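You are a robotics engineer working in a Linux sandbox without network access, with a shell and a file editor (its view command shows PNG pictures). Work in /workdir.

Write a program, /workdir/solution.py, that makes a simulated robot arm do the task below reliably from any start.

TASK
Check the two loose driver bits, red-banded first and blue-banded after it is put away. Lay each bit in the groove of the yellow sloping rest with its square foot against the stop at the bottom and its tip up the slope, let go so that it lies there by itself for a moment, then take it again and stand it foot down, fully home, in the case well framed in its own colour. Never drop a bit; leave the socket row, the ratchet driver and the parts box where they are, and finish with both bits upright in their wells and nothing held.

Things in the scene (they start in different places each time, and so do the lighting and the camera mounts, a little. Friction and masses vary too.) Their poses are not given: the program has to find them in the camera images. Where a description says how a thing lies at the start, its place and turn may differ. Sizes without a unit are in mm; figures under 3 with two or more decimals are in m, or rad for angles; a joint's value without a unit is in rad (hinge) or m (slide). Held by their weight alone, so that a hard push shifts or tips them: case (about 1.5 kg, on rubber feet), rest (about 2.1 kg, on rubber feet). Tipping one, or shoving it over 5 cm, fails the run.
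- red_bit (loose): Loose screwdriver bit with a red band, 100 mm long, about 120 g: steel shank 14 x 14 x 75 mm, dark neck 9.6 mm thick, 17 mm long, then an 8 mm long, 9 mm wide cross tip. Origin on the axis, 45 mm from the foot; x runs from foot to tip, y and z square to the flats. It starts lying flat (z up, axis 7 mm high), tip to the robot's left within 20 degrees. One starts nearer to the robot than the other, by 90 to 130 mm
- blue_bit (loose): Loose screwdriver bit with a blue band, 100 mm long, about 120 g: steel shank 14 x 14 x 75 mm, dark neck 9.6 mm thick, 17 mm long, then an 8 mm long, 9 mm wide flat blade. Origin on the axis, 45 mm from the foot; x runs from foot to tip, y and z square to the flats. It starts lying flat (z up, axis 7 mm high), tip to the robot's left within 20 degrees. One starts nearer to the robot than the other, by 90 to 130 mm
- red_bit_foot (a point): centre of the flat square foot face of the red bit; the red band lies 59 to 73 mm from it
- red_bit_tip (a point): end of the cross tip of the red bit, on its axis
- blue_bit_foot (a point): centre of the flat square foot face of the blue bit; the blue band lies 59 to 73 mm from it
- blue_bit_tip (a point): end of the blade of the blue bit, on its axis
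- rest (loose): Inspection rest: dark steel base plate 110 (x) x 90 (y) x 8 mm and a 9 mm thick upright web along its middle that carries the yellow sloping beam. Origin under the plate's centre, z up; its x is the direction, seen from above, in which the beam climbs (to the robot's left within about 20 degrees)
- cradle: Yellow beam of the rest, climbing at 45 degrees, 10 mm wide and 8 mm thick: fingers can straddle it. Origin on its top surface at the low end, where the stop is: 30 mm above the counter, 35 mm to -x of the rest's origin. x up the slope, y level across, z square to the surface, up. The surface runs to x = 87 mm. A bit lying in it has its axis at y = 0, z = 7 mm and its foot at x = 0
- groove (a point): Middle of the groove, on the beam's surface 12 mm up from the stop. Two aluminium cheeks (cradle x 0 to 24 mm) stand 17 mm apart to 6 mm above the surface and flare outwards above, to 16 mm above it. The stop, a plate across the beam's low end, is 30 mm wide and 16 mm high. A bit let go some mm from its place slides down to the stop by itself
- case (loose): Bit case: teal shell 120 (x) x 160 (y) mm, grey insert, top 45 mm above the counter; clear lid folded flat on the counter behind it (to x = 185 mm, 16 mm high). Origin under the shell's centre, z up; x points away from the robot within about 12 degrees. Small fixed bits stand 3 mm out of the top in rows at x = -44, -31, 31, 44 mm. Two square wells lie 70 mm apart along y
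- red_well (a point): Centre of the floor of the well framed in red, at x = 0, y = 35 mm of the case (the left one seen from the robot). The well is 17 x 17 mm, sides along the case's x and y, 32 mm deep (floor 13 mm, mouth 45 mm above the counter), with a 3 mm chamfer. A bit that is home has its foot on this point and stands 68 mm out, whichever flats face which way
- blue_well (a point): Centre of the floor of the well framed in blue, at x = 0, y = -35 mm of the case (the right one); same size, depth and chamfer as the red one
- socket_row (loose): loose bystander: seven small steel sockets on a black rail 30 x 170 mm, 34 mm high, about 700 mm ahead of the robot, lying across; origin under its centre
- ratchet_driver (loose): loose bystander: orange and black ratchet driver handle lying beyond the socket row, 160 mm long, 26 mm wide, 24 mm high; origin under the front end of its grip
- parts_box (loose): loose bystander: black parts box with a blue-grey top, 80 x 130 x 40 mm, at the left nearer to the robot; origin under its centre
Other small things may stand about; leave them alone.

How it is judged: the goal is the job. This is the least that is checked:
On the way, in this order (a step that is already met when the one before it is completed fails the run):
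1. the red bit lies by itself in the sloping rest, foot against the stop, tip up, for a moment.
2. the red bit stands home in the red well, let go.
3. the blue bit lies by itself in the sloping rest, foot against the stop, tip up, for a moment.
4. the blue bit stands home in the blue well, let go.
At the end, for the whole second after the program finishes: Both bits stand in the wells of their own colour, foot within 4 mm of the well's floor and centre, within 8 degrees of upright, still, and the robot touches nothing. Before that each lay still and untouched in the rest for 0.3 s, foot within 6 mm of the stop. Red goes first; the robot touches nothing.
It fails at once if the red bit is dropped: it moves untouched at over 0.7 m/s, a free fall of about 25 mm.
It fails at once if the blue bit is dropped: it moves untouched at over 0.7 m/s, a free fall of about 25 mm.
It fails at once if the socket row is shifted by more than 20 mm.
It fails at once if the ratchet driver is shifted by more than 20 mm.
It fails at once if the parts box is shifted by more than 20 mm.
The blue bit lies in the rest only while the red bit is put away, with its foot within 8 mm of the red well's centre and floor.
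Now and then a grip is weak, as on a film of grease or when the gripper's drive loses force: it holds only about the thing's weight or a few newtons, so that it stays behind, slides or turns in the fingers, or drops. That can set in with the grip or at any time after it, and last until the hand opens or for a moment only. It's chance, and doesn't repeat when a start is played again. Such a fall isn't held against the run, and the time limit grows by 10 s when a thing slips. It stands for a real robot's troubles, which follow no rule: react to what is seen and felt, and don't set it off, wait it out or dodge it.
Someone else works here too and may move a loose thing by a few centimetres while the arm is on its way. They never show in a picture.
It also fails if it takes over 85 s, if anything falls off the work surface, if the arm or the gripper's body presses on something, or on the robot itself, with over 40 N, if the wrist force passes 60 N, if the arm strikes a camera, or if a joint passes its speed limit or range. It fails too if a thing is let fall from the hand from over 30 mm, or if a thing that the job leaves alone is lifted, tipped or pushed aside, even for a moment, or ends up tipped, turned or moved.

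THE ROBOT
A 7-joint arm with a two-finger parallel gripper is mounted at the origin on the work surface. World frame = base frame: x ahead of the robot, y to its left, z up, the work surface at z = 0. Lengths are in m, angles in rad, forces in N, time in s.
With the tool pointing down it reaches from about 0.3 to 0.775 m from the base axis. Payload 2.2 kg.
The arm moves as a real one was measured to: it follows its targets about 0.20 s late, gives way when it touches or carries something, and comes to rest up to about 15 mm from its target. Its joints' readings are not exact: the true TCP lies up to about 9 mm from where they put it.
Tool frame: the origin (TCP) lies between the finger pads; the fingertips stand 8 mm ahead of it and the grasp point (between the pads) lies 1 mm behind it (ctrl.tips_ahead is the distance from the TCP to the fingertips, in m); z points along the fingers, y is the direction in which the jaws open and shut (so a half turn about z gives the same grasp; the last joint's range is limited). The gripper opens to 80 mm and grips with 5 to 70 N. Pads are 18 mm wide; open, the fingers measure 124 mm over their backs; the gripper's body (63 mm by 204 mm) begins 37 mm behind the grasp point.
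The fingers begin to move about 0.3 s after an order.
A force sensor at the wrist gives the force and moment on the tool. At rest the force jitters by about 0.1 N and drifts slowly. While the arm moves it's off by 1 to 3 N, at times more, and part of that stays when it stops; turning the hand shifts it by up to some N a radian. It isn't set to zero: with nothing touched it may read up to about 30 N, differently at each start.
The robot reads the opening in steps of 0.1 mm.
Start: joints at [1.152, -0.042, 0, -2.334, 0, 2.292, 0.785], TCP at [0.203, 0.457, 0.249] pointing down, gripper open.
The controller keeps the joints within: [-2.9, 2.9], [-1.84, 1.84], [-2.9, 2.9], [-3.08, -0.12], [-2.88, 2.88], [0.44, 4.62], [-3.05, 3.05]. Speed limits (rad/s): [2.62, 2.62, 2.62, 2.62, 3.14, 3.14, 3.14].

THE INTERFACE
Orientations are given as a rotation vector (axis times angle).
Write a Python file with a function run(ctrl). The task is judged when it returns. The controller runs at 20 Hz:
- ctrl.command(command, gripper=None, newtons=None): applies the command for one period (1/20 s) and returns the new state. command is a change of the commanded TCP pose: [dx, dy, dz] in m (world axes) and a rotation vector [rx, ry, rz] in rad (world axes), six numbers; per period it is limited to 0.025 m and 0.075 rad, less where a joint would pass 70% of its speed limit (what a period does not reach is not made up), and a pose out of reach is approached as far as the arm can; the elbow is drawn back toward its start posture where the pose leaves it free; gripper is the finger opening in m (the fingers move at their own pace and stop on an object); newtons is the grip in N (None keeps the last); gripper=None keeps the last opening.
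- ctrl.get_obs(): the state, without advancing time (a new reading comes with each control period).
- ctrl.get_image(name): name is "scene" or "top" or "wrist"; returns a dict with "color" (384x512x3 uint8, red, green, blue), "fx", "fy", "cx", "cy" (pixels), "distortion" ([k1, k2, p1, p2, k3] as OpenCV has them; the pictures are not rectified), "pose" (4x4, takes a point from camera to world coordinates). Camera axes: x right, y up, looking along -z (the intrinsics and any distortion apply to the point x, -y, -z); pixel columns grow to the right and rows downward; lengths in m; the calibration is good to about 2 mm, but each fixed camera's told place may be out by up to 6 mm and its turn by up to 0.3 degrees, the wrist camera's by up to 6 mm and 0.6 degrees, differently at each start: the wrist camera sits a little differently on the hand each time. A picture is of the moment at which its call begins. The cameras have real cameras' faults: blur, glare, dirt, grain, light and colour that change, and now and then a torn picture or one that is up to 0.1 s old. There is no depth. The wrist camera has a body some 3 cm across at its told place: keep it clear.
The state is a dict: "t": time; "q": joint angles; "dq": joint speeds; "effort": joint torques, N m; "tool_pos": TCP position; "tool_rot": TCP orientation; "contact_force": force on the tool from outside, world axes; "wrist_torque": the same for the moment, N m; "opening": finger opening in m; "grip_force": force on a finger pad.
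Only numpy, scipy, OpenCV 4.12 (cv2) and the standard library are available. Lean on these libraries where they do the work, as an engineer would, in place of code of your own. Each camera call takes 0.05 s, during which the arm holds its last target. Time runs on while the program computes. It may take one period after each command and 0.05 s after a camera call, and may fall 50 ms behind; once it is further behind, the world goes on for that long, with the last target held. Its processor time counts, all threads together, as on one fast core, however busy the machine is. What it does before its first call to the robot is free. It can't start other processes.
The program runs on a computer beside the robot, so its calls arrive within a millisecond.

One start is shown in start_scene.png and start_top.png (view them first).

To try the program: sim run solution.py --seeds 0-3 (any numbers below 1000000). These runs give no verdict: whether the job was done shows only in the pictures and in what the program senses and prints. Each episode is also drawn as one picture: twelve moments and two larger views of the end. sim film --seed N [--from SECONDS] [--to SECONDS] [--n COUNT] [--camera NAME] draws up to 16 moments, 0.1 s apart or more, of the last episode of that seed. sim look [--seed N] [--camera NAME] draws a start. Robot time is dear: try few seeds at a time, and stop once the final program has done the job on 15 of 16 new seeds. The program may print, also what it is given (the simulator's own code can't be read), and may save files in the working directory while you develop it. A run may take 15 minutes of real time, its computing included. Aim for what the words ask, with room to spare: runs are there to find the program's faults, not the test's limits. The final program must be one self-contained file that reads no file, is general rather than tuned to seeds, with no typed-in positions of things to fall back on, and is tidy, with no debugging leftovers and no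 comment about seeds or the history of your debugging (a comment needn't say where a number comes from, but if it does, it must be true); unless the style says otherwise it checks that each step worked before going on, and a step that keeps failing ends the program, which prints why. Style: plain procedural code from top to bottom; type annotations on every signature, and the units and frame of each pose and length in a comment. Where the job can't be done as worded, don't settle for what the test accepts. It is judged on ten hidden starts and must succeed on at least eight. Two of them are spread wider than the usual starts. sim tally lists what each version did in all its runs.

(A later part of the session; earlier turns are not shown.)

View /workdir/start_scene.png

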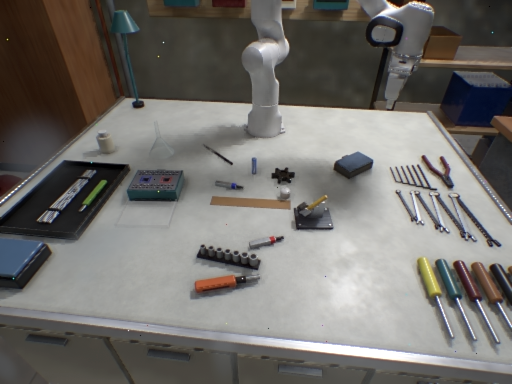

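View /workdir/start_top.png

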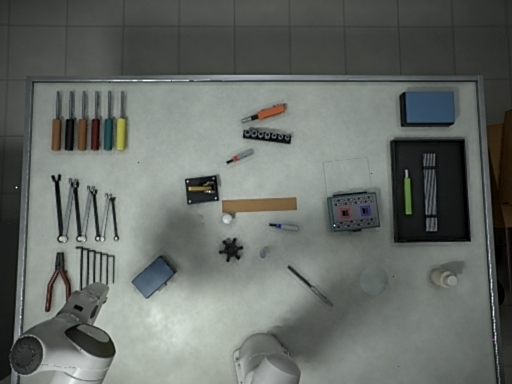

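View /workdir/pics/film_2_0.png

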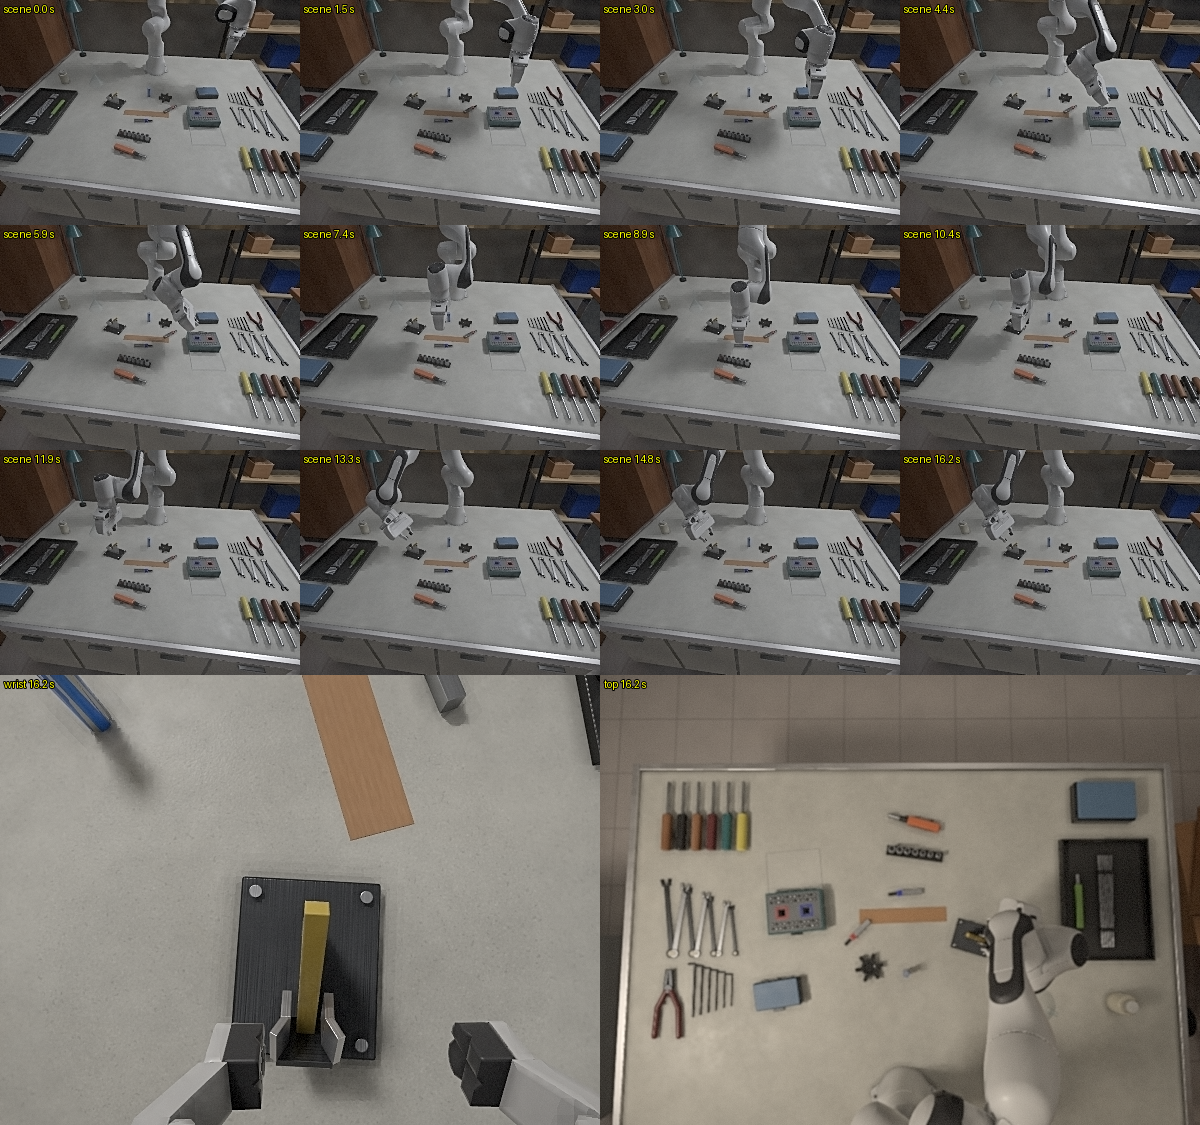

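```bash
cd /workdir; cat > kin.py <<'E'
import numpy as np
from scipy.spatial.transform import Rotation as R
DH=[(0,.333,0),(0,0,-np.pi/2),(0,.316,np.pi/2),(.0825,0,np.pi/2),(-.0825,.384,-np.pi/2),(0,0,np.pi/2),(.088,0,np.pi/2)]
def frames(q):
    T=np.eye(4);out=[]
    for (a,d,al),t in zip(DH,q):
        ca,sa,c,s=np.cos(al),np.sin(al),np.cos(t),np.sin(t)
        T=T@np.array([[c,-s,0,a],[s*ca,c*ca,-sa,-sa*d],[s*sa,c*sa,ca,ca*d],[0,0,0,1]]);out.append(T)
    return out
E_=np.eye(4);E_[:3,:3]=R.from_euler('z',-np.pi/4).as_matrix();E_[2,3]=.2104
def fk(q): return frames(q)[-1]@E_
def jac(q,off=.2104):
    F=frames(q);p=F[-1][:3,3]+F[-1][:3,2]*off
    return np.array([np.r_[np.cross(f[:3,2],p-f[:3,3]),f[:3,2]] for f in F]).T
E
cat > an2.py <<'E'
import pickle,numpy as np
from kin import *
np.set_printoptions(precision=2, suppress=True, linewidth=200)
l,s=pickle.load(open('d/p1.pkl','rb'))
for o in l[::60]:
    T=fk(o['q']);print((T[:3,3]-o['tool_pos'])@T[:3,:3]*1000,(R.from_matrix(T[:3,:3])*R.from_rotvec(o['tool_rot']).inv()).as_rotvec()*1000)
for o in l[75:215:3]:
    e=np.r_[o['cp']-o['tool_pos'],(R.from_rotvec(o['cr'])*R.from_rotvec(o['tool_rot']).inv()).as_rotvec()]
    print('%.2f'%o['t'],o['effort'],o['dq'],np.linalg.pinv(jac(o['q']))@e*1000)
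E
python3 an2.py
```

```text
[ 0.   0.  -0.8] [-0. -0.  0.]
[-0.   0.  -0.8] [ 0. -0.  0.]
[-0.  -0.  -0.8] [-0. -0.  0.]
[-0.  -0.  -0.8] [ 0. -0.  0.]
[-0.  -0.  -0.8] [-0. -0.  0.]
3.95 [  1.21 -37.49   4.74  18.93   0.65   0.43  -0.29] [-0.14  0.07  0.11  0.    0.28 -0.06 -0.32] [-15.5    3.38  19.9    2.36  58.97 -15.26 -51.28]
4.10 [ -0.02 -36.77   4.09  18.7    0.84   0.43  -0.4 ] [-0.01 -0.    0.04  0.    0.05  0.   -0.03] [ -9.19  -0.04  13.03   2.3   36.8  -12.01 -28.67]
4.25 [ -0.72 -36.75   3.49  18.74   0.9    0.6   -0.39] [-0.   -0.    0.02  0.    0.    0.   -0.  ] [-10.8    0.2    9.87   2.28  33.35 -11.46 -27.47]
4.40 [ -0.7  -36.72   3.72  18.75   0.89   0.57  -0.41] [-0.   -0.    0.01 -0.   -0.    0.   -0.  ] [-11.44   0.29   9.03   2.26  32.93 -11.22 -27.37]
4.55 [ -0.56 -36.67   3.83  18.72   0.84   0.56  -0.42] [-0.01 -0.    0.01  0.   -0.   -0.    0.  ] [-11.11   0.39   9.06   2.22  32.54 -10.92 -27.2 ]
4.75 [ -0.56 -36.64   3.84  18.69   0.8    0.58  -0.41] [-0.01  0.    0.01  0.   -0.    0.   -0.  ] [-13.28  -1.5    7.71  -0.52  31.5  -13.   -29.52]
4.90 [ -1.92 -36.74   2.54  17.87   0.72   0.42  -0.44] [-0.04 -0.    0.   -0.   -0.   -0.   -0.04] [-35.73 -19.52  -3.61 -23.71  28.14 -36.08 -50.69]
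5.05 [ -2.9  -37.86   0.59  17.11   0.26   0.42  -0.47] [-0.21 -0.   -0.02 -0.05 -0.   -0.14 -0.18] [-55.89 -43.15 -15.76 -51.74  18.8  -59.41 -65.24]
5.20 [ -0.12 -38.59   2.83  17.54  -0.31   0.23  -0.41] [-0.27 -0.04 -0.1  -0.1  -0.   -0.23 -0.24] [-37.61 -46.7  -11.06 -48.36   6.86 -45.63 -41.07]
5.35 [  2.51 -38.11   4.78  17.57  -0.43   0.04  -0.38] [-0.15 -0.05 -0.03 -0.06 -0.   -0.11 -0.1 ] [ -7.96 -37.74   2.1  -33.78   2.17 -18.2  -12.09]
5.50 [  1.   -37.63   3.59  17.38  -0.34   0.19  -0.39] [ 0.   -0.03  0.01 -0.02 -0.   -0.01 -0.  ] [ -1.3  -31.96   4.84 -27.76   1.15 -11.36  -6.  ]
5.65 [  0.73 -37.37   3.33  17.28  -0.36   0.23  -0.37] [ 0.   -0.01  0.01 -0.01  0.    0.    0.  ] [ -2.08 -28.51   3.64 -25.21   0.9  -10.88  -5.81]
5.80 [  0.65 -37.43   3.42  17.3   -0.38   0.24  -0.36] [ 0. -0.  0. -0. -0.  0.  0.] [ -2.36 -27.3    3.25 -24.22   0.81 -10.82  -5.74]
5.95 [  0.6  -37.46   3.48  17.31  -0.39   0.25  -0.38] [ 0. -0.  0. -0.  0.  0.  0.] [ -2.43 -27.24   3.17 -23.96   0.79 -10.79  -5.74]
6.15 [  0.43 -37.49   3.39  17.32  -0.49   0.32  -0.35] [-0. -0. -0.  0. -0. -0.  0.] [ -2.09 -28.99  -0.82 -24.63  -9.1   -9.54   0.33]
6.30 [ -0.84 -37.73   1.65  17.39  -1.45   0.9   -0.1 ] [ 0.   -0.01 -0.01 -0.   -0.05 -0.   -0.  ] [  0.73 -38.69 -22.53 -28.78 -64.87  -2.65  34.85]
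6.45 [ -1.83 -38.04   0.45  17.66  -1.43   1.51   0.49] [ 0.   -0.05 -0.17 -0.02 -0.49 -0.    0.19] [   7.29  -53.86  -56.77  -34.57 -145.2    11.44   98.97]
6.60 [ -1.3  -38.02   0.54  17.73  -1.32   1.87   0.44] [ 0.   -0.09 -0.34 -0.   -0.95  0.03  0.5 ] [  18.7   -61.42  -86.83  -35.96 -211.99   25.29  144.47]
6.75 [ -0.2  -37.62   0.52  18.11  -1.17   2.06   0.39] [ 0.   -0.11 -0.45 -0.   -1.27  0.05  0.67] [  32.07  -51.64 -107.02  -26.33 -253.28   29.04  164.91]
6.90 [  1.33 -37.18   0.61  19.24  -0.98   2.3    0.35] [ 0.01 -0.08 -0.49  0.   -1.37  0.05  0.7 ] [  42.71  -26.65 -111.13   -4.03 -257.98   26.13  162.79]
7.05 [  2.06 -36.98   0.7   19.72  -0.83   2.53   0.35] [ 0.07  0.   -0.48  0.07 -1.22  0.03  0.61] [  46.21   -0.49  -97.05   18.41 -222.87   19.85  141.52]
7.20 [  2.07 -35.67   0.32  19.82  -0.7    2.71   0.32] [ 0.08  0.   -0.37  0.07 -0.9   0.    0.46] [  39.93   17.59  -68.86   28.6  -159.02   15.58  105.74]
7.35 [  1.86 -35.1   -0.19  19.77  -0.68   2.79   0.35] [ 0.04  0.02 -0.19  0.07 -0.51 -0.    0.27] [ 28.73  24.84 -37.    27.51 -90.28  13.88  68.47]
7.50 [  1.43 -35.63  -0.79  19.9   -0.71   2.85   0.36] [ 0.    0.03 -0.03  0.04 -0.19  0.01  0.11] [ 20.05  21.   -16.53  20.68 -45.16  12.5   43.69]
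7.65 [  0.68 -36.03  -0.96  20.1   -0.77   2.89   0.39] [ 0.01  0.02  0.    0.02 -0.06  0.    0.05] [ 15.44  16.56 -11.5   17.1  -31.21  11.18  33.98]
7.80 [  0.44 -36.03  -0.55  20.1   -0.78   2.9    0.4 ] [ 0.    0.    0.    0.01 -0.03  0.    0.02] [ 13.47  14.65  -9.78  15.84 -26.09  10.74  30.11]
7.95 [  0.1  -35.98  -0.3   20.09  -0.79   2.9    0.41] [ 0.   -0.    0.01  0.   -0.02  0.    0.02] [ 12.19  14.44  -8.69  15.49 -23.03  10.7   27.71]
8.10 [ -0.45 -35.98  -0.34  20.07  -0.77   2.91   0.4 ] [ 0.   -0.    0.01  0.   -0.02  0.    0.02] [ 10.49  14.38  -8.37  15.33 -20.8   10.65  25.14]
8.30 [ -0.94 -35.94  -0.44  20.04  -0.78   2.91   0.4 ] [-0.01  0.    0.02 -0.   -0.01 -0.    0.02] [  7.7   19.77  -7.88  14.76 -17.36  16.39  20.87]
8.45 [ -0.95 -33.85  -0.34  18.51  -0.77   2.85   0.38] [-0.04  0.06  0.04 -0.    0.    0.09  0.  ] [ 3.98 65.19 -3.26  9.91 -7.21 64.71 12.75]
8.60 [ -0.77 -32.7   -0.17  16.67  -0.51   2.77   0.33] [-0.07  0.32  0.07  0.   -0.    0.35 -0.  ] [  0.61 110.01   2.02   8.86   3.41 105.17   5.03]
8.75 [ -0.72 -37.51  -0.28  18.09  -0.29   2.87   0.3 ] [-0.06  0.48  0.08  0.   -0.    0.44 -0.  ] [ 0.38 86.22  1.7  19.69  3.6  71.14  5.47]
8.90 [ -0.74 -42.32  -0.39  19.96  -0.37   3.09   0.33] [-0.04  0.29  0.04  0.02 -0.    0.21  0.  ] [ 2.76 28.3  -2.76 23.97 -1.03 17.16  9.08]
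9.05 [ -0.82 -40.84  -0.32  18.68  -0.53   3.     0.36] [-0.03  0.04  0.03  0.05 -0.    0.    0.  ] [ 4.46  4.6  -5.34 17.99 -3.38  3.14 10.76]
9.20 [ -0.79 -39.44  -0.19  17.54  -0.68   2.62   0.36] [-0.03  0.    0.02  0.04 -0.   -0.    0.  ] [ 5.93  3.82 -6.76 11.57 -5.38  3.26 12.14]
9.35 [ -0.77 -39.51  -0.12  17.67  -0.82   2.65   0.4 ] [-0.03 -0.    0.02  0.   -0.   -0.   -0.  ] [ 7.43  3.75 -8.05  8.36 -7.38  3.37 13.5 ]
9.50 [ -0.76 -39.58  -0.08  17.78  -0.89   2.66   0.41] [-0.02  0.    0.02 -0.   -0.01 -0.    0.  ] [ 8.63  3.66 -9.18  8.15 -8.97  3.45 14.78]
9.70 [ -0.84 -39.68  -0.08  17.74  -0.88   2.68   0.4 ] [-0.02 -0.    0.02 -0.   -0.01  0.    0.01] [  6.65  -2.21 -10.86   1.84  -8.86   4.02  13.86]
9.85 [ -1.8  -40.68  -0.87  17.04  -0.84   2.65   0.39] [-0.04  0.    0.    0.   -0.   -0.    0.  ] [ -5.7  -34.5  -17.26 -33.28  -5.74   6.58   5.85]
10.00 [ -2.8  -42.39  -2.51  15.69  -0.75   2.49   0.18] [-0.16 -0.08 -0.   -0.08  0.    0.    0.  ] [ -24.9   -96.53  -27.94 -100.86   -2.47   10.76   -8.66]
10.15 [ -2.61 -42.25  -2.9   15.91  -0.82   2.38  -0.36] [-0.27 -0.32 -0.08 -0.31 -0.01 -0.   -0.  ] [ -43.39 -154.47  -37.68 -157.81   -2.78    9.22  -29.19]
10.30 [ -1.64 -39.75  -2.19  16.01  -0.85   1.71  -0.46] [-0.35 -0.52 -0.17 -0.46 -0.    0.   -0.16] [ -52.66 -180.66  -43.41 -171.9    -5.94   -7.77  -46.03]
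10.45 [ -0.22 -36.43  -1.05  16.33  -0.91   1.65  -0.43] [-0.39 -0.6  -0.22 -0.44 -0.04 -0.15 -0.22] [ -46.58 -170.37  -46.29 -146.23  -14.77  -27.87  -43.55]
10.60 [  0.92 -32.93   0.    16.57  -0.93   1.64  -0.41] [-0.34 -0.54 -0.2  -0.34 -0.07 -0.2  -0.19] [ -31.78 -132.42  -39.16 -103.2   -24.3   -32.52  -29.6 ]
10.75 [  1.33 -30.34   0.55  16.89  -0.93   1.66  -0.4 ] [-0.25 -0.38 -0.1  -0.23 -0.06 -0.15 -0.11] [-14.74 -84.18 -22.66 -62.88 -27.37 -25.19 -13.86]
10.90 [  0.93 -29.19   0.33  17.18  -0.89   1.66  -0.4 ] [-0.12 -0.2   0.   -0.13 -0.03 -0.06 -0.02] [ -1.7  -44.64  -7.52 -35.53 -25.47 -14.93  -3.96]
11.05 [ -0.4  -29.49   0.26  17.42  -0.84   1.72  -0.29] [ 0.   -0.05  0.   -0.05 -0.01 -0.    0.  ] [  1.13 -27.63  -3.29 -22.22 -23.69 -12.47  -2.84]
```

```bash
cd /workdir; cat > arm.py <<'E'
import numpy as np,pickle
from kin import *
import kin
kin.E_[2,3]=.2112
Kq=np.array([40,30,50,25,35,25,10.]);Dq=np.array([4,6,5,5,3,2,1.])
m=[4.97,.647,3.23,3.59,1.226,1.667,1.6];com=[(0,0,-.048),(0,-.029,0),(.027,.039,-.066),(-.053,.104,.027),(-.012,.041,-.038),(.06,-.014,-.01),(0,0,.11)]
def mass(q,arm):
    F=frames(q);M=np.diag(arm).copy()
    for i in range(7):
        p=F[i][:3,:3]@com[i]+F[i][:3,3];Z=np.array([f[:3,2] for f in F[:i+1]]);O=np.array([f[:3,3] for f in F[:i+1]])
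        Jv=np.cross(Z,p-O);M[:i+1,:i+1]+=m[i]*Jv@Jv.T+m[i]*.004*Z@Z.T
    return M
P0=dict(f=np.array([.75,1.2,.5,1.2,.8,.3,.4]),kx=400,kr=15,dx=37,dr=2,arm=.15,tf=.04,kn=.02,b=0.,dl=.03)
class Arm:
    def __init__(s,q,P=P0):
        s.q=q.copy();s.qd=q.copy();s.qf=q.copy();s.q0=q.copy();s.dq=np.zeros(7);s.P=P;s.t=0;s.hist=[q.copy()]*4;s.fr=np.zeros(7)
    def obs(s):
        T=fk(s.q);return dict(t=s.t,q=s.q.copy(),dq=s.dq.copy(),tool_pos=T[:3,3],tool_rot=R.from_matrix(T[:3,:3]).as_rotvec(),contact_force=np.zeros(3),opening=.04,grip_force=0)
    get_obs=obs
    def command(s,c,g=None,n=None):
        P=s.P;T=fk(s.qd);c=np.array(c,float);p=T[:3,3]+c[:3];Rr=R.from_rotvec(c[3:]).as_matrix()@T[:3,:3]
        J=jac(s.qd,.2112);Ji=np.linalg.pinv(J);s.qd=s.qd+Ji@c+(np.eye(7)-Ji@J)@(s.q0-s.qd)*P['kn']
        T=fk(s.qd);s.qd=s.qd+Ji@np.r_[p-T[:3,3],R.from_matrix(Rr@T[:3,:3].T).as_rotvec()]
        s.hist=s.hist[1:]+[s.qd.copy()]
        J=jac(s.q,.107);K=np.diag(Kq)+J.T@np.diag([P['kx']]*3+[P['kr']]*3)@J;D=np.diag(Dq+P['b'])+J.T@np.diag([P['dx']]*3+[P['dr']]*3)@J
        M=mass(s.q,np.full(7,P['arm']));h=.01;Ai=np.linalg.inv(M+h*D)*h;H=np.array(s.hist);dg=np.diag(Ai)
        for i in range(5):
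            x=np.clip(2+((i+1)*h-P['dl'])/.05,0,2.9999);k=int(x);tg=H[k]+(H[k+1]-H[k])*(x-k)
            s.qf+=(tg-s.qf)*(1-np.exp(-h/P['tf']))
            v=s.dq+Ai@(K@(s.qf-s.q)-D@s.dq+s.fr)
            for it in range(3):
                for j in range(7):
                    n_=min(max(s.fr[j]-v[j]/dg[j],-P['f'][j]),P['f'][j]);v+=Ai[:,j]*(n_-s.fr[j]);s.fr[j]=n_
            s.dq=v;s.q=s.q+v*h
        s.t+=.05;return s.obs()
if __name__=='__main__':
    from scipy.optimize import least_squares
    np.set_printoptions(precision=3,suppress=True,linewidth=200)
    l,_=pickle.load(open('d/p1.pkl','rb'))
    keys=['kx','kr','dx','dr','arm','tf','kn','dl']
    def res(x):
        P=dict(P0);P['f']=P0['f']*np.exp(x[:7])
        for k,v in zip(keys,x[7:]):P[k]=P0[k]*np.exp(v)
        res.P=P
        a=Arm(np.array([1.1519,-.0423,0,-2.3339,0,2.2923,.7854]),P);out=[]
        for o in l:
            while a.t<o['t']-.05-.05-.01: a.command(np.zeros(6))
            T=fk(a.qd);b=a.command(np.r_[o['cp']-T[:3,3],(R.from_rotvec(o['cr'])*R.from_matrix(T[:3,:3]).inv()).as_rotvec()])
            out.append(np.r_[(b['tool_pos']-o['tool_pos'])*1000,(R.from_rotvec(b['tool_rot'])*R.from_rotvec(o['tool_rot']).inv()).as_rotvec()*200,(b['q']-o['q'])*30])
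        return np.array(out)
    print(res(np.zeros(15)).std(0))
    r=least_squares(lambda x:np.r_[res(x).ravel(),x*2],np.zeros(15),diff_step=None,max_nfev=10,x_scale=1,jac=lambda x:(lambda f0:np.array([(np.r_[res(x+.02*e).ravel(),(x+.02*e)*2]-f0)/.02 for e in np.eye(15)]).T)(np.r_[res(x).ravel(),x*2]))
    print(res(r.x).std(0),res.P);pickle.dump(res.P,open('d/P.pkl','wb'))
E
time OMP_NUM_THREADS=1 python3 arm.py
```

```text
[2.293 2.384 1.884 3.693 1.796 1.155 4.317 0.491 4.436 0.248 1.475 1.209 0.947]
[0.906 1.208 1.075 1.098 0.635 0.806 4.309 0.452 4.462 0.196 1.601 1.044 1.07 ] {'f': array([0.622, 1.136, 0.742, 1.061, 1.255, 0.733, 0.415]), 'kx': np.float64(415.05306846426305), 'kr': np.float64(20.312986187903224), 'dx': np.float64(29.452592145563173), 'dr': np.float64(2.206171842885325), 'arm': np.float64(0.05475473601869127), 'tf': np.float64(0.07184021398083426), 'kn': np.float64(0.022023056928229798), 'b': 0.0, 'dl': np.float64(0.034862142566030416)}

real	3m34.719s
user	3m32.305s
sys	0m0.615s
```

```bash
cd /workdir; cat > tune.py <<'E'
import numpy as np,pickle,sys,itertools
from arm import *
from multiprocessing import Pool
np.set_printoptions(precision=2,suppress=True,linewidth=200)
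P=pickle.load(open('d/P.pkl','rb'))
def ori(yaw,tilt): return R.from_euler('z',yaw)*R.from_euler('y',-np.radians(tilt))*R.from_euler('x',np.pi)
FR=np.array([.65,1.15,.6,1.1,.95,.45,.4])
def trial(c):
    kp,ki,ff,eps,lag,fs=c
    PP=dict(P);PP['f']=P['f']*fs
    a=Arm(np.array([1.1519,-.0423,0,-2.3339,0,2.2923,.7854]),PP);o=a.obs()
    S=dict(o=o,p=o['tool_pos'],r=R.from_rotvec(o['tool_rot']),I=np.zeros(6));S['cp']=S['mp']=S['p'];S['cr']=S['mr']=S['r'];S['h']=[(S['p'],S['r'])]*2
    d6=lambda p,r,p0,r0:np.r_[p-p0,(r*r0.inv()).as_rotvec()]
    def step(p,r):
        o=S['o'];v=d6(p,r,S['p'],S['r'])*20;S['p'],S['r']=p,r
        e=d6(S['mp'],S['mr'],o['tool_pos'],R.from_rotvec(o['tool_rot']))
        S['h']=S['h'][1:]+[(p,r)];dm=d6(*S['h'][0],S['mp'],S['mr'])*lag;S['mp']=S['mp']+dm[:3];S['mr']=R.from_rotvec(dm[3:])*S['mr']
        slow=1/(1+(np.linalg.norm(dm[:3])*20/.1)**2+(np.linalg.norm(dm[3:])*20/.3)**2)
        S['I']=S['I']+ki*.05*e*slow
        J=jac(o['q'],.2112);Jf=jac(o['q'],.107);K=np.diag(Kq)+Jf.T@np.diag([400]*3+[15]*3)@Jf
        w=np.linalg.pinv(J)@(d6(p,r,o['tool_pos'],R.from_rotvec(o['tool_rot'])))
        u=S['I']+kp*e+ff*J@np.linalg.solve(K,FR*np.tanh(w/eps))
        cp=p+u[:3];cr=R.from_rotvec(u[3:])*r
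        S['o']=a.command(d6(cp,cr,S['cp'],S['cr']));S['cp'],S['cr']=cp,cr
        o=S['o'];return d6(p,r,o['tool_pos'],R.from_rotvec(o['tool_rot']))
    out=[];lat=[]
    def go(p,r,T):
        p=np.array(p);p0,r0=S['p'],S['r'];dv=(r*r0.inv()).as_rotvec();n=int(T*20);L=0;u=(p-p0)/np.linalg.norm(p-p0)
        for i in range(1,n+1):
            s=i/n;s=s*s*(3-2*s);e=step(p0+(p-p0)*s,R.from_rotvec(dv*s)*r0)[:3]
            if i>n/2:L=max(L,np.linalg.norm(e-u*(e@u)))
        E=np.array([step(p,r) for i in range(20)])
        out.append(np.r_[np.linalg.norm(E[[7,11,19],:3],axis=1)*1000,np.degrees(np.linalg.norm(E[[7,11,19],3:],axis=1)),L*1000,-min(0,(E[:,:3]@u).min())*1000])
    Y=np.pi/2
    for (x,y,yw,t) in [(.5,.05,Y,0),(.45,-.2,Y+.2,45),(.55,.3,Y,45),(.6,-.1,Y-.3,0)]:
        go([x,y,.12],ori(yw,t),1.6);go([x+.004,y-.003,.06],ori(yw,t),1.0);go([x+.004,y-.003,.03],ori(yw,t),.8)
    out=np.array(out);return c,out[0::3].mean(0),np.r_[out[1::3],out[2::3]].mean(0)
if __name__=='__main__':
    cs=[(kp,ki,ff,eps,.28,1) for kp,ki in [(0,3),(.5,2),(.6,4),(1.2,5)] for ff,eps in [(0,1),(.6,.002),(.6,.006),(.9,.002),(.9,.006)]]
    for r in Pool(4).map(trial,cs):print(*r)
E
time OMP_NUM_THREADS=1 python3 tune.py
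```

```text
(0, 3, 0, 1, 0.28, 1) [ 4.17  7.02  1.81  0.57  0.51  0.2  17.2   1.2 ] [4.4  3.12 2.97 0.3  0.38 0.4  4.55 2.87]
(0, 3, 0.6, 0.002, 0.28, 1) [ 2.51  6.29  2.41  0.58  0.61  0.31 11.18  3.11] [2.37 2.16 2.47 0.23 0.26 0.32 3.91 3.41]
(0, 3, 0.6, 0.006, 0.28, 1) [ 2.67  6.36  2.22  0.63  0.69  0.26 11.2   2.98] [2.21 1.84 2.06 0.25 0.23 0.23 3.63 3.42]
(0, 3, 0.9, 0.002, 0.28, 1) [3.42 6.79 1.9  0.52 0.45 0.34 8.83 3.81] [2.24 3.02 1.2  0.22 0.36 0.26 2.84 3.63]
(0, 3, 0.9, 0.006, 0.28, 1) [3.24 6.83 2.34 0.6  0.54 0.36 9.04 3.88] [1.98 2.24 1.74 0.2  0.25 0.16 3.37 3.41]
(0.5, 2, 0, 1, 0.28, 1) [ 4.72  3.21  1.98  0.62  0.49  0.32 11.54  0.4 ] [1.37 1.3  1.34 0.26 0.24 0.19 3.69 0.83]
(0.5, 2, 0.6, 0.002, 0.28, 1) [3.32 2.02 2.   0.4  0.33 0.35 7.91 0.83] [1.08 0.92 0.96 0.18 0.19 0.15 2.97 1.08]
(0.5, 2, 0.6, 0.006, 0.28, 1) [3.51 2.66 1.75 0.51 0.39 0.36 8.05 0.6 ] [0.98 0.94 0.84 0.18 0.17 0.13 2.47 0.98]
(0.5, 2, 0.9, 0.002, 0.28, 1) [3.55 2.18 2.03 0.37 0.32 0.34 6.68 1.02] [1.26 1.42 0.99 0.21 0.17 0.18 2.93 1.15]
(0.5, 2, 0.9, 0.006, 0.28, 1) [3.62 2.59 1.74 0.43 0.33 0.33 6.54 0.83] [0.84 1.   0.94 0.17 0.2  0.16 2.23 1.07]
(0.6, 4, 0, 1, 0.28, 1) [ 4.84  2.78  1.92  0.46  0.21  0.17 10.44  2.12] [2.96 2.7  2.   0.39 0.37 0.15 5.89 1.32]
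(0.6, 4, 0.6, 0.002, 0.28, 1) [4.21 2.25 2.36 0.35 0.21 0.34 8.64 2.  ] [2.25 2.56 1.9  0.31 0.28 0.13 4.73 1.32]
(0.6, 4, 0.6, 0.006, 0.28, 1) [4.35 2.76 2.03 0.44 0.29 0.26 8.43 1.83] [2.03 2.21 1.7  0.26 0.2  0.13 4.32 0.98]
(0.6, 4, 0.9, 0.002, 0.28, 1) [4.53 2.59 2.37 0.36 0.38 0.29 6.61 1.43] [2.8  2.12 1.17 0.29 0.22 0.24 3.42 1.42]
(0.6, 4, 0.9, 0.006, 0.28, 1) [4.46 3.05 2.34 0.44 0.34 0.31 7.08 1.9 ] [1.83 2.19 1.55 0.23 0.2  0.15 3.92 1.06]
(1.2, 5, 0, 1, 0.28, 1) [697.18 499.53 488.28  98.09 111.91  81.49 648.96 344.21] [526.77 510.65 557.63 114.13  86.26 102.95 859.09 197.95]
(1.2, 5, 0.6, 0.002, 0.28, 1) [604.79 507.95 435.44  89.48 117.99 106.64 900.54 313.  ] [617.01 766.87 716.87  89.41  79.99  98.08 784.48 261.1 ]
(1.2, 5, 0.6, 0.006, 0.28, 1) [625.66 468.08 427.95 100.72  85.32  74.98 856.65 322.  ] [709.06 590.73 752.9  101.39  97.24 112.07 881.57 224.01]
(1.2, 5, 0.9, 0.002, 0.28, 1) [ 559.3   697.91  539.19   87.77   79.02  111.43 1008.83  221.01] [767.95 694.76 710.66 102.18 108.08 108.72 863.   262.48]
(1.2, 5, 0.9, 0.006, 0.28, 1) [398.11 513.17 331.57  79.47 129.7   81.16 867.87 303.82] [547.03 595.13 671.1   99.13  73.07 120.14 709.3  258.81]

real	0m21.066s
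user	1m6.024s
sys	0m0.248s
```

```bash
cd /workdir; cat > tune2.py <<'E'
from tune import *
cs=[(kp,ki,ff,eps,lag,1) for kp in (.2,.4) for ki in (.7,1.5) for ff,eps in [(.9,.003),(1.1,.003),(1.1,.007)] for lag in (.24,.3,.38)]
for r in Pool(4).map(trial,cs):print(*r)
E
time OMP_NUM_THREADS=1 python3 tune2.py
```

```text
(0.2, 0.7, 0.9, 0.003, 0.24, 1) [2.15 2.28 1.93 0.43 0.44 0.41 7.89 0.76] [0.96 0.91 0.56 0.24 0.21 0.21 2.02 0.66]
(0.2, 0.7, 0.9, 0.003, 0.3, 1) [2.14 2.47 1.95 0.42 0.42 0.38 7.94 2.41] [1.71 0.63 0.75 0.26 0.16 0.19 1.88 1.59]
(0.2, 0.7, 0.9, 0.003, 0.38, 1) [2.5  2.73 1.68 0.41 0.32 0.35 8.17 3.88] [2.22 0.84 1.03 0.26 0.15 0.18 1.82 2.48]
(0.2, 0.7, 1.1, 0.003, 0.24, 1) [2.18 2.19 1.61 0.34 0.32 0.34 6.97 1.3 ] [1.17 0.73 0.51 0.24 0.18 0.16 1.87 0.9 ]
(0.2, 0.7, 1.1, 0.003, 0.3, 1) [2.6  1.91 1.63 0.34 0.29 0.37 6.98 3.07] [1.41 1.09 0.64 0.22 0.2  0.16 1.55 2.07]
(0.2, 0.7, 1.1, 0.003, 0.38, 1) [2.88 1.94 1.66 0.3  0.29 0.33 7.17 4.46] [1.69 0.96 0.67 0.2  0.19 0.18 1.4  2.92]
(0.2, 0.7, 1.1, 0.007, 0.24, 1) [2.33 2.65 1.64 0.45 0.44 0.41 7.01 1.36] [1.05 1.06 0.8  0.25 0.25 0.23 1.56 0.67]
(0.2, 0.7, 1.1, 0.007, 0.3, 1) [2.35 2.57 1.67 0.46 0.38 0.35 6.97 3.19] [1.68 0.76 0.95 0.26 0.2  0.23 1.47 1.56]
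(0.2, 0.7, 1.1, 0.007, 0.38, 1) [2.76 2.65 1.68 0.4  0.34 0.33 7.19 4.61] [2.05 0.81 1.1  0.26 0.19 0.22 1.46 2.45]
(0.2, 1.5, 0.9, 0.003, 0.24, 1) [3.07 3.38 1.96 0.48 0.49 0.36 7.72 0.64] [0.9  0.72 0.6  0.24 0.16 0.17 2.43 0.8 ]
(0.2, 1.5, 0.9, 0.003, 0.3, 1) [2.54 3.04 1.56 0.46 0.38 0.32 7.77 2.88] [1.77 0.92 0.85 0.26 0.17 0.13 2.37 2.18]
(0.2, 1.5, 0.9, 0.003, 0.38, 1) [2.73 3.17 1.59 0.43 0.33 0.28 7.96 4.97] [2.57 1.02 1.07 0.26 0.18 0.15 2.45 3.34]
(0.2, 1.5, 1.1, 0.003, 0.24, 1) [3.19 3.4  1.82 0.39 0.37 0.3  6.99 1.1 ] [0.92 1.53 1.05 0.23 0.2  0.17 2.3  1.17]
(0.2, 1.5, 1.1, 0.003, 0.3, 1) [3.11 2.69 1.59 0.36 0.31 0.33 6.98 3.47] [1.33 1.67 0.93 0.2  0.23 0.17 1.76 2.6 ]
(0.2, 1.5, 1.1, 0.003, 0.38, 1) [3.18 2.32 1.68 0.35 0.3  0.32 7.16 5.43] [1.83 1.21 0.77 0.2  0.21 0.2  1.51 3.67]
(0.2, 1.5, 1.1, 0.007, 0.24, 1) [3.35 3.87 1.79 0.51 0.48 0.38 7.02 1.16] [1.15 0.77 0.62 0.26 0.2  0.2  1.77 0.85]
(0.2, 1.5, 1.1, 0.007, 0.3, 1) [2.84 3.31 1.47 0.49 0.38 0.31 6.88 3.54] [1.67 0.72 0.63 0.24 0.17 0.16 1.91 2.14]
(0.2, 1.5, 1.1, 0.007, 0.38, 1) [3.06 2.94 1.61 0.42 0.35 0.28 7.01 5.59] [2.14 0.92 0.89 0.22 0.17 0.15 2.   3.26]
(0.4, 0.7, 0.9, 0.003, 0.24, 1) [3.11 2.   1.98 0.35 0.38 0.42 6.9  0.48] [0.94 0.7  0.72 0.22 0.19 0.19 1.96 0.47]
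(0.4, 0.7, 0.9, 0.003, 0.3, 1) [2.68 2.11 1.91 0.38 0.33 0.34 6.94 1.58] [1.35 0.56 0.87 0.22 0.14 0.21 2.01 1.23]
(0.4, 0.7, 0.9, 0.003, 0.38, 1) [3.   2.07 1.72 0.37 0.3  0.33 7.12 3.47] [1.69 0.68 0.99 0.22 0.16 0.18 2.09 2.19]
(0.4, 0.7, 1.1, 0.003, 0.24, 1) [2.85 1.63 1.88 0.31 0.32 0.35 6.45 0.56] [1.05 0.66 0.69 0.24 0.16 0.2  2.02 0.55]
(0.4, 0.7, 1.1, 0.003, 0.3, 1) [2.89 1.29 2.05 0.35 0.29 0.34 6.42 2.23] [1.1  1.11 0.67 0.23 0.16 0.21 1.78 1.64]
(0.4, 0.7, 1.1, 0.003, 0.38, 1) [3.11 1.48 2.06 0.28 0.31 0.34 6.47 3.9 ] [1.27 0.99 0.67 0.22 0.17 0.2  1.56 2.62]
(0.4, 0.7, 1.1, 0.007, 0.24, 1) [3.19 2.32 1.63 0.38 0.37 0.41 6.33 0.32] [0.9  0.92 0.8  0.22 0.22 0.22 1.51 0.46]
(0.4, 0.7, 1.1, 0.007, 0.3, 1) [2.76 2.12 1.89 0.42 0.35 0.32 6.21 2.02] [1.21 0.76 0.87 0.24 0.2  0.23 1.57 1.17]
(0.4, 0.7, 1.1, 0.007, 0.38, 1) [3.03 2.12 1.78 0.36 0.35 0.31 6.27 3.96] [1.48 0.76 0.95 0.23 0.18 0.2  1.67 2.16]
(0.4, 1.5, 0.9, 0.003, 0.24, 1) [3.8  2.57 1.9  0.39 0.4  0.37 6.82 0.27] [0.82 0.73 0.76 0.19 0.16 0.19 2.37 0.51]
(0.4, 1.5, 0.9, 0.003, 0.3, 1) [3.05 2.28 1.86 0.42 0.33 0.3  6.92 1.7 ] [1.29 0.91 0.94 0.2  0.15 0.17 2.51 1.57]
(0.4, 1.5, 0.9, 0.003, 0.38, 1) [3.21 2.31 1.61 0.37 0.32 0.28 7.09 4.29] [1.74 1.18 1.01 0.21 0.2  0.16 2.54 2.83]
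(0.4, 1.5, 1.1, 0.003, 0.24, 1) [3.68 2.42 1.93 0.35 0.37 0.37 6.53 0.31] [0.96 0.96 0.94 0.22 0.17 0.2  2.36 0.62]
(0.4, 1.5, 1.1, 0.003, 0.3, 1) [3.38 1.79 2.01 0.39 0.31 0.35 6.47 2.47] [1.07 1.53 0.8  0.23 0.19 0.21 2.   2.02]
(0.4, 1.5, 1.1, 0.003, 0.38, 1) [3.33 1.82 2.01 0.31 0.3  0.34 6.47 4.53] [1.33 1.22 0.84 0.22 0.19 0.24 1.67 3.22]
(0.4, 1.5, 1.1, 0.007, 0.24, 1) [3.97 3.15 1.64 0.43 0.39 0.36 6.41 0.18] [0.74 0.84 0.68 0.2  0.2  0.19 1.71 0.5 ]
(0.4, 1.5, 1.1, 0.007, 0.3, 1) [3.27 2.42 1.84 0.45 0.34 0.28 6.27 2.26] [1.04 0.86 0.83 0.19 0.17 0.17 1.93 1.54]
(0.4, 1.5, 1.1, 0.007, 0.38, 1) [3.3  2.19 1.76 0.36 0.37 0.28 6.35 4.63] [1.34 1.06 0.99 0.17 0.18 0.15 2.12 2.77]

real	0m30.067s
user	1m55.995s
sys	0m0.170s
```

```bash
cd /workdir; cat > an3.py <<'E'
import pickle,numpy as np,cv2
from scipy.spatial.transform import Rotation as R
l,s=pickle.load(open('d/p1.pkl','rb'))
def proj(im,P,pose):
    c=(P-pose[:3,3])@pose[:3,:3]*[1,-1,-1]
    K=np.array([[im['fx'],0,im['cx']],[0,im['fy'],im['cy']],[0,0,1]])
    return cv2.projectPoints(c.reshape(-1,3),np.zeros(3),np.zeros(3),K,im['distortion'])[0].reshape(P.shape[:-1]+(2,)).astype('f4')
rows=[]
for i in (0,6,3):
    im,o=s[i];T=np.eye(4);T[:3,:3]=R.from_rotvec(o['tool_rot']).as_matrix();T[:3,3]=o['tool_pos'];C=np.linalg.inv(T)@im['pose']
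    y,z=np.meshgrid(np.arange(-70,70,.1),np.arange(15,-25,-.1));P=np.stack([y*0+8.8,y,z],-1)/1000
    r=cv2.remap(im['color'],proj(im,P,C),None,cv2.INTER_CUBIC)[...,::-1].copy()
    r[::100,::5]=(0,255,0);r[::5,::100]=(0,255,0);rows.append(r)
cv2.imwrite('d/m.png',np.vstack(rows))
rows=[]
for i,c,z in ((1,(.5193,.3129),.045),(6,(.4414,-.2024),.008)):
    im,o=s[i];x,y=np.meshgrid(np.arange(-80,80,.2),np.arange(100,-100,-.2));P=np.stack([x/1000+c[0],y/1000+c[1],x*0+z],-1)
    rows.append(cv2.remap(im['color'],proj(im,P,im['pose']),None,cv2.INTER_CUBIC)[...,::-1])
cv2.imwrite('d/w.png',np.hstack(rows))
E
python3 an3.py; for s in $(seq 7 36); do sim look --seed $s --camera top >/dev/null; done; python3 -c "
import cv2,numpy as np
ims=[cv2.imread(f'pics/look_{i}.png')[80:320,110:440] for i in range(7,37)]
cv2.imwrite('d/t.png',np.vstack([np.hstack(ims[i:i+6]) for i in range(0,30,6)]))"
```

View /workdir/d/m.png

View /workdir/d/w.png

View /workdir/d/t.png

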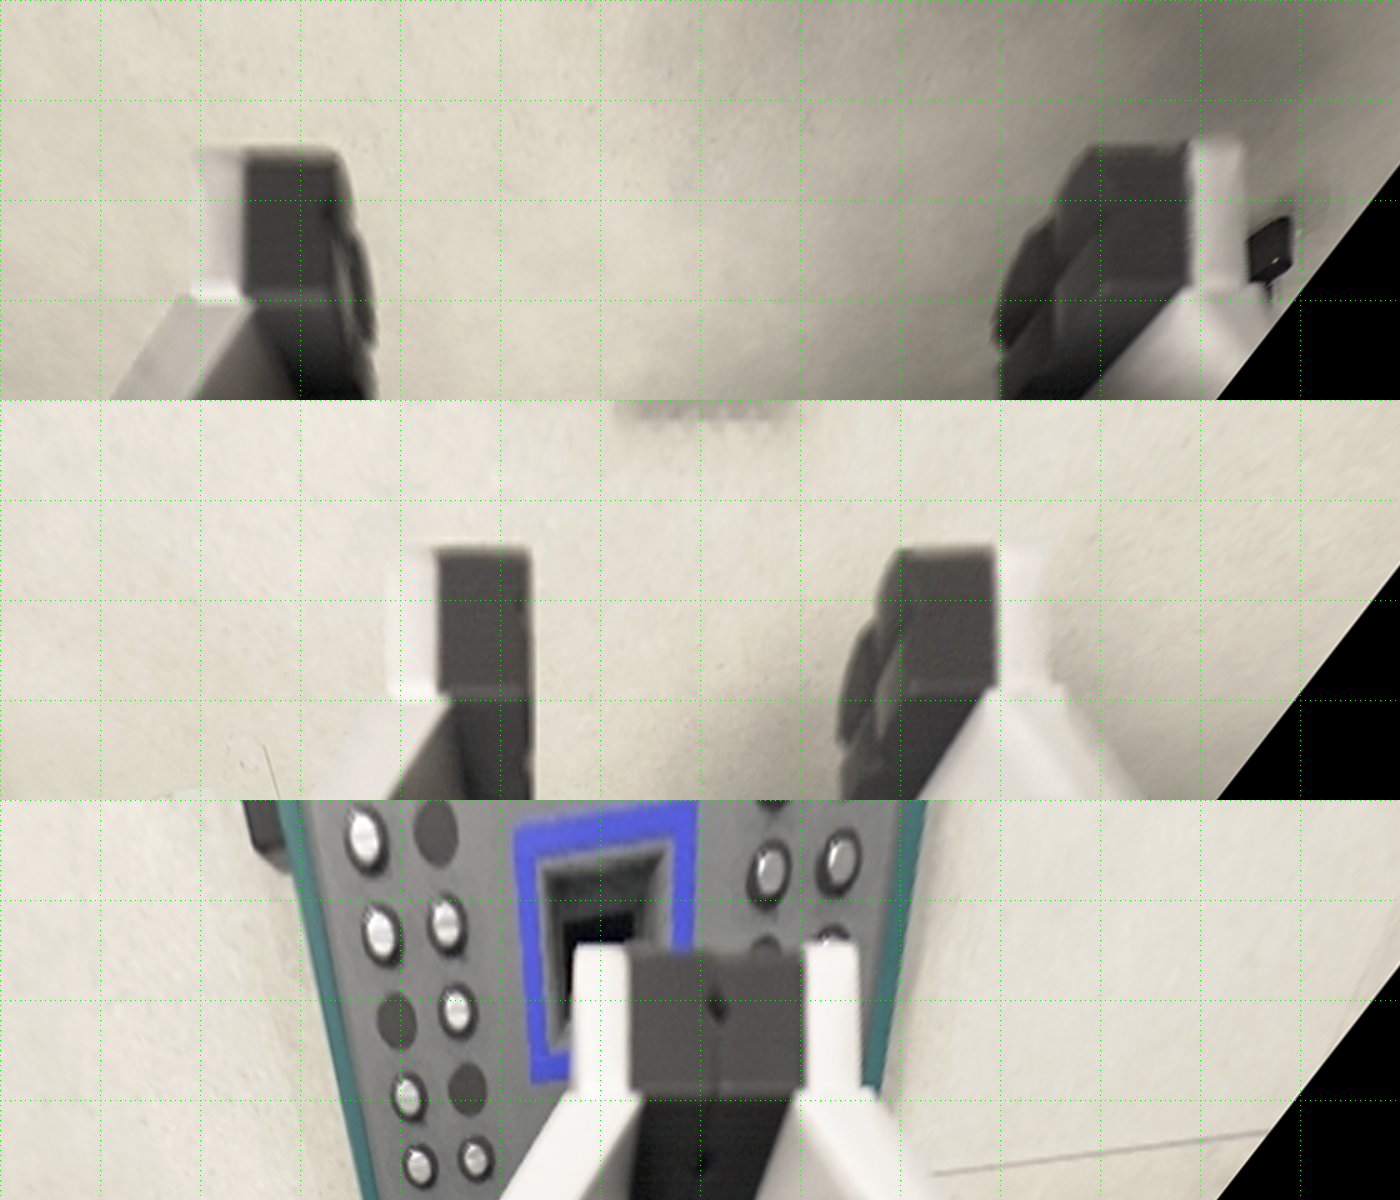

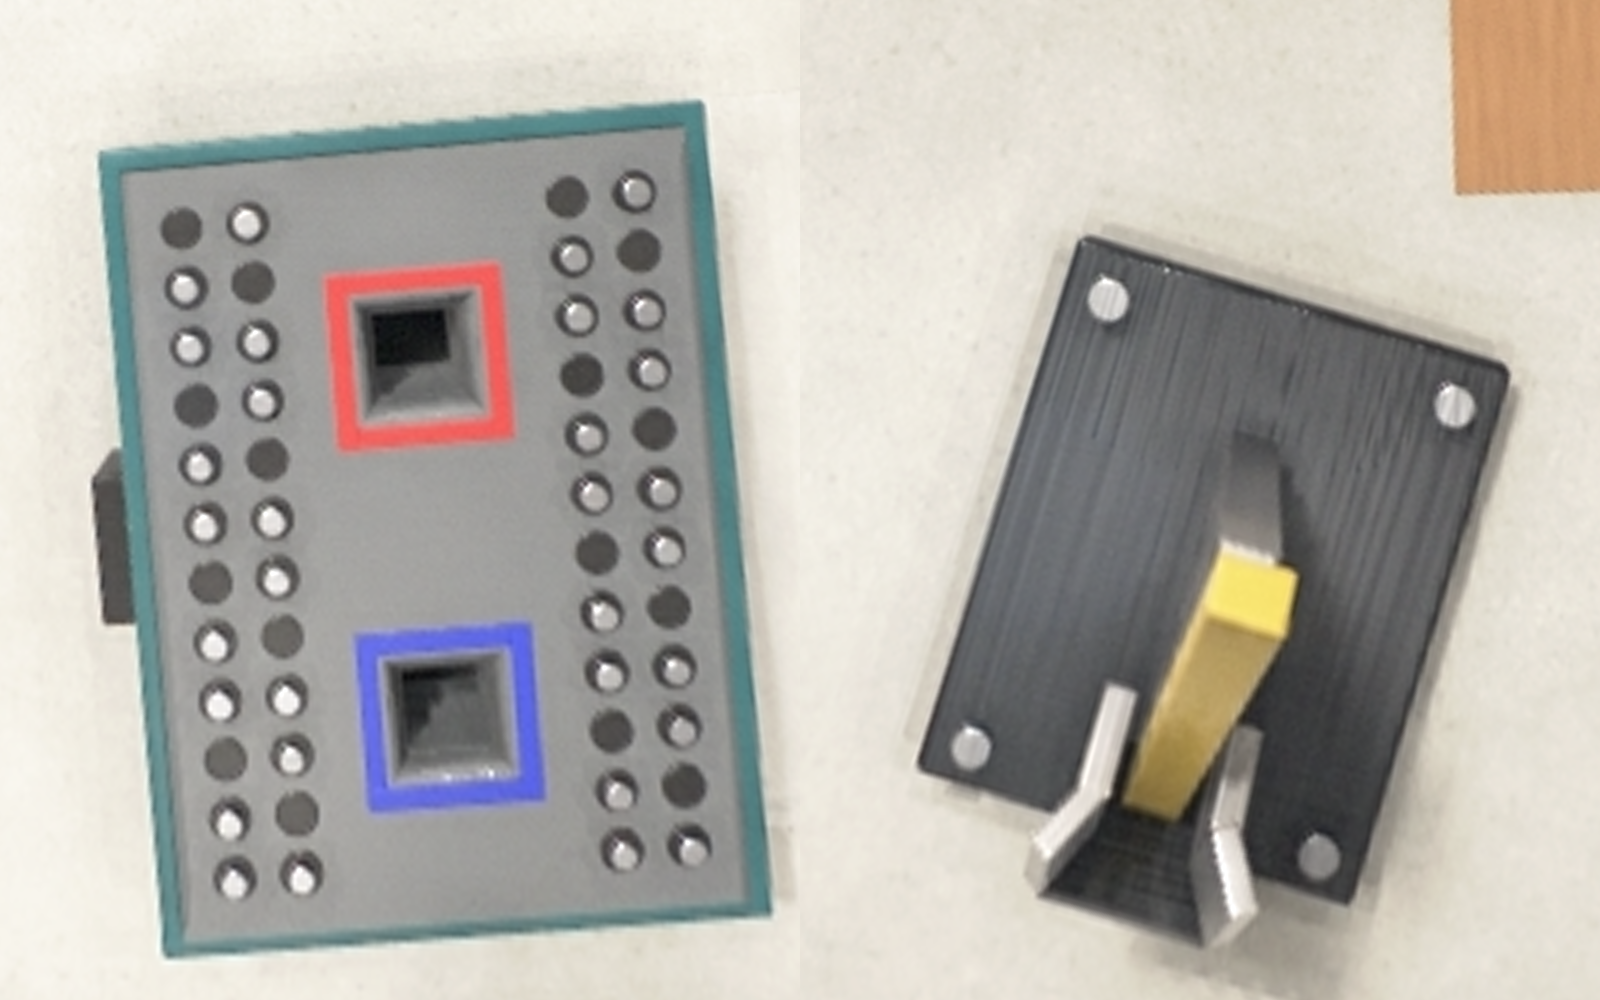

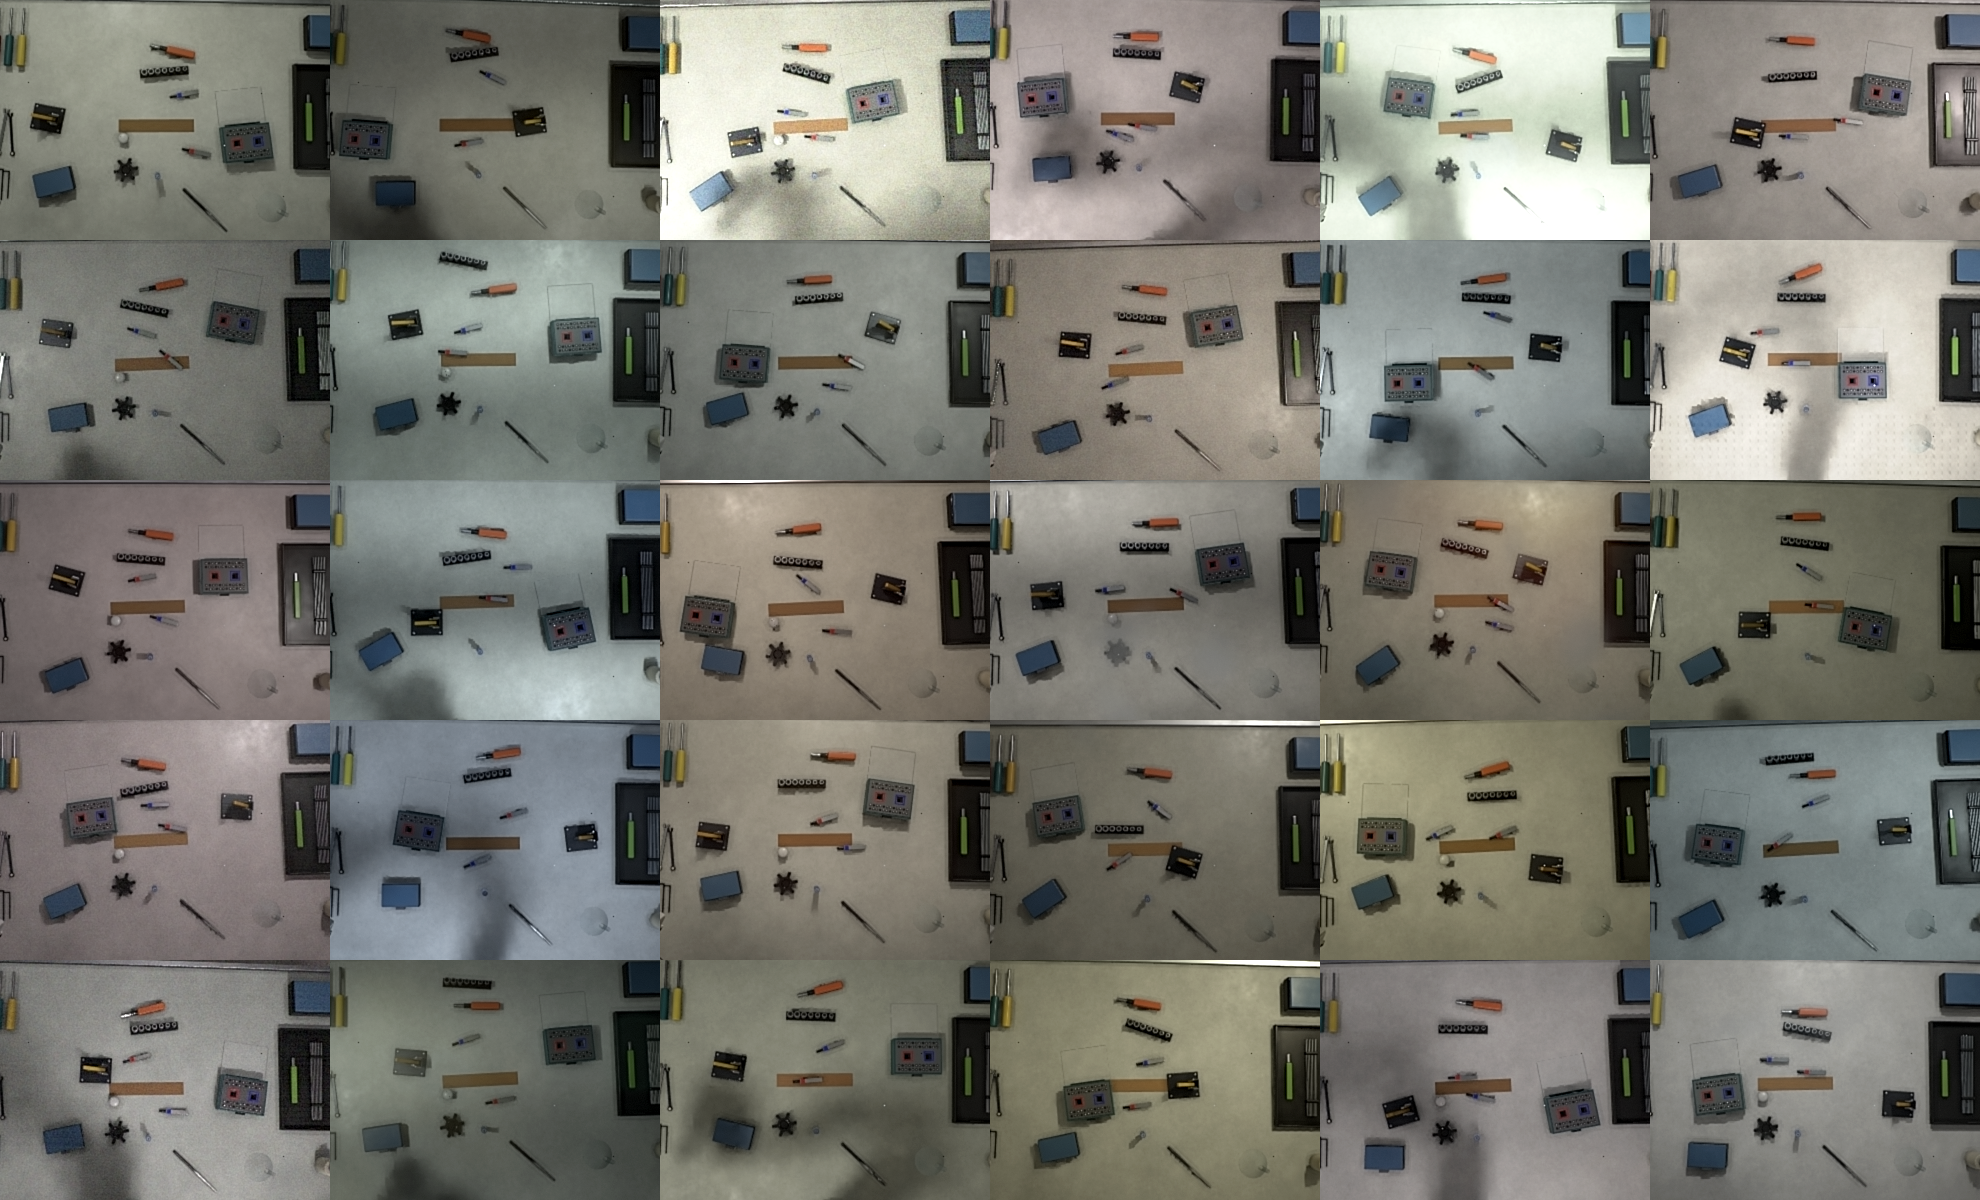

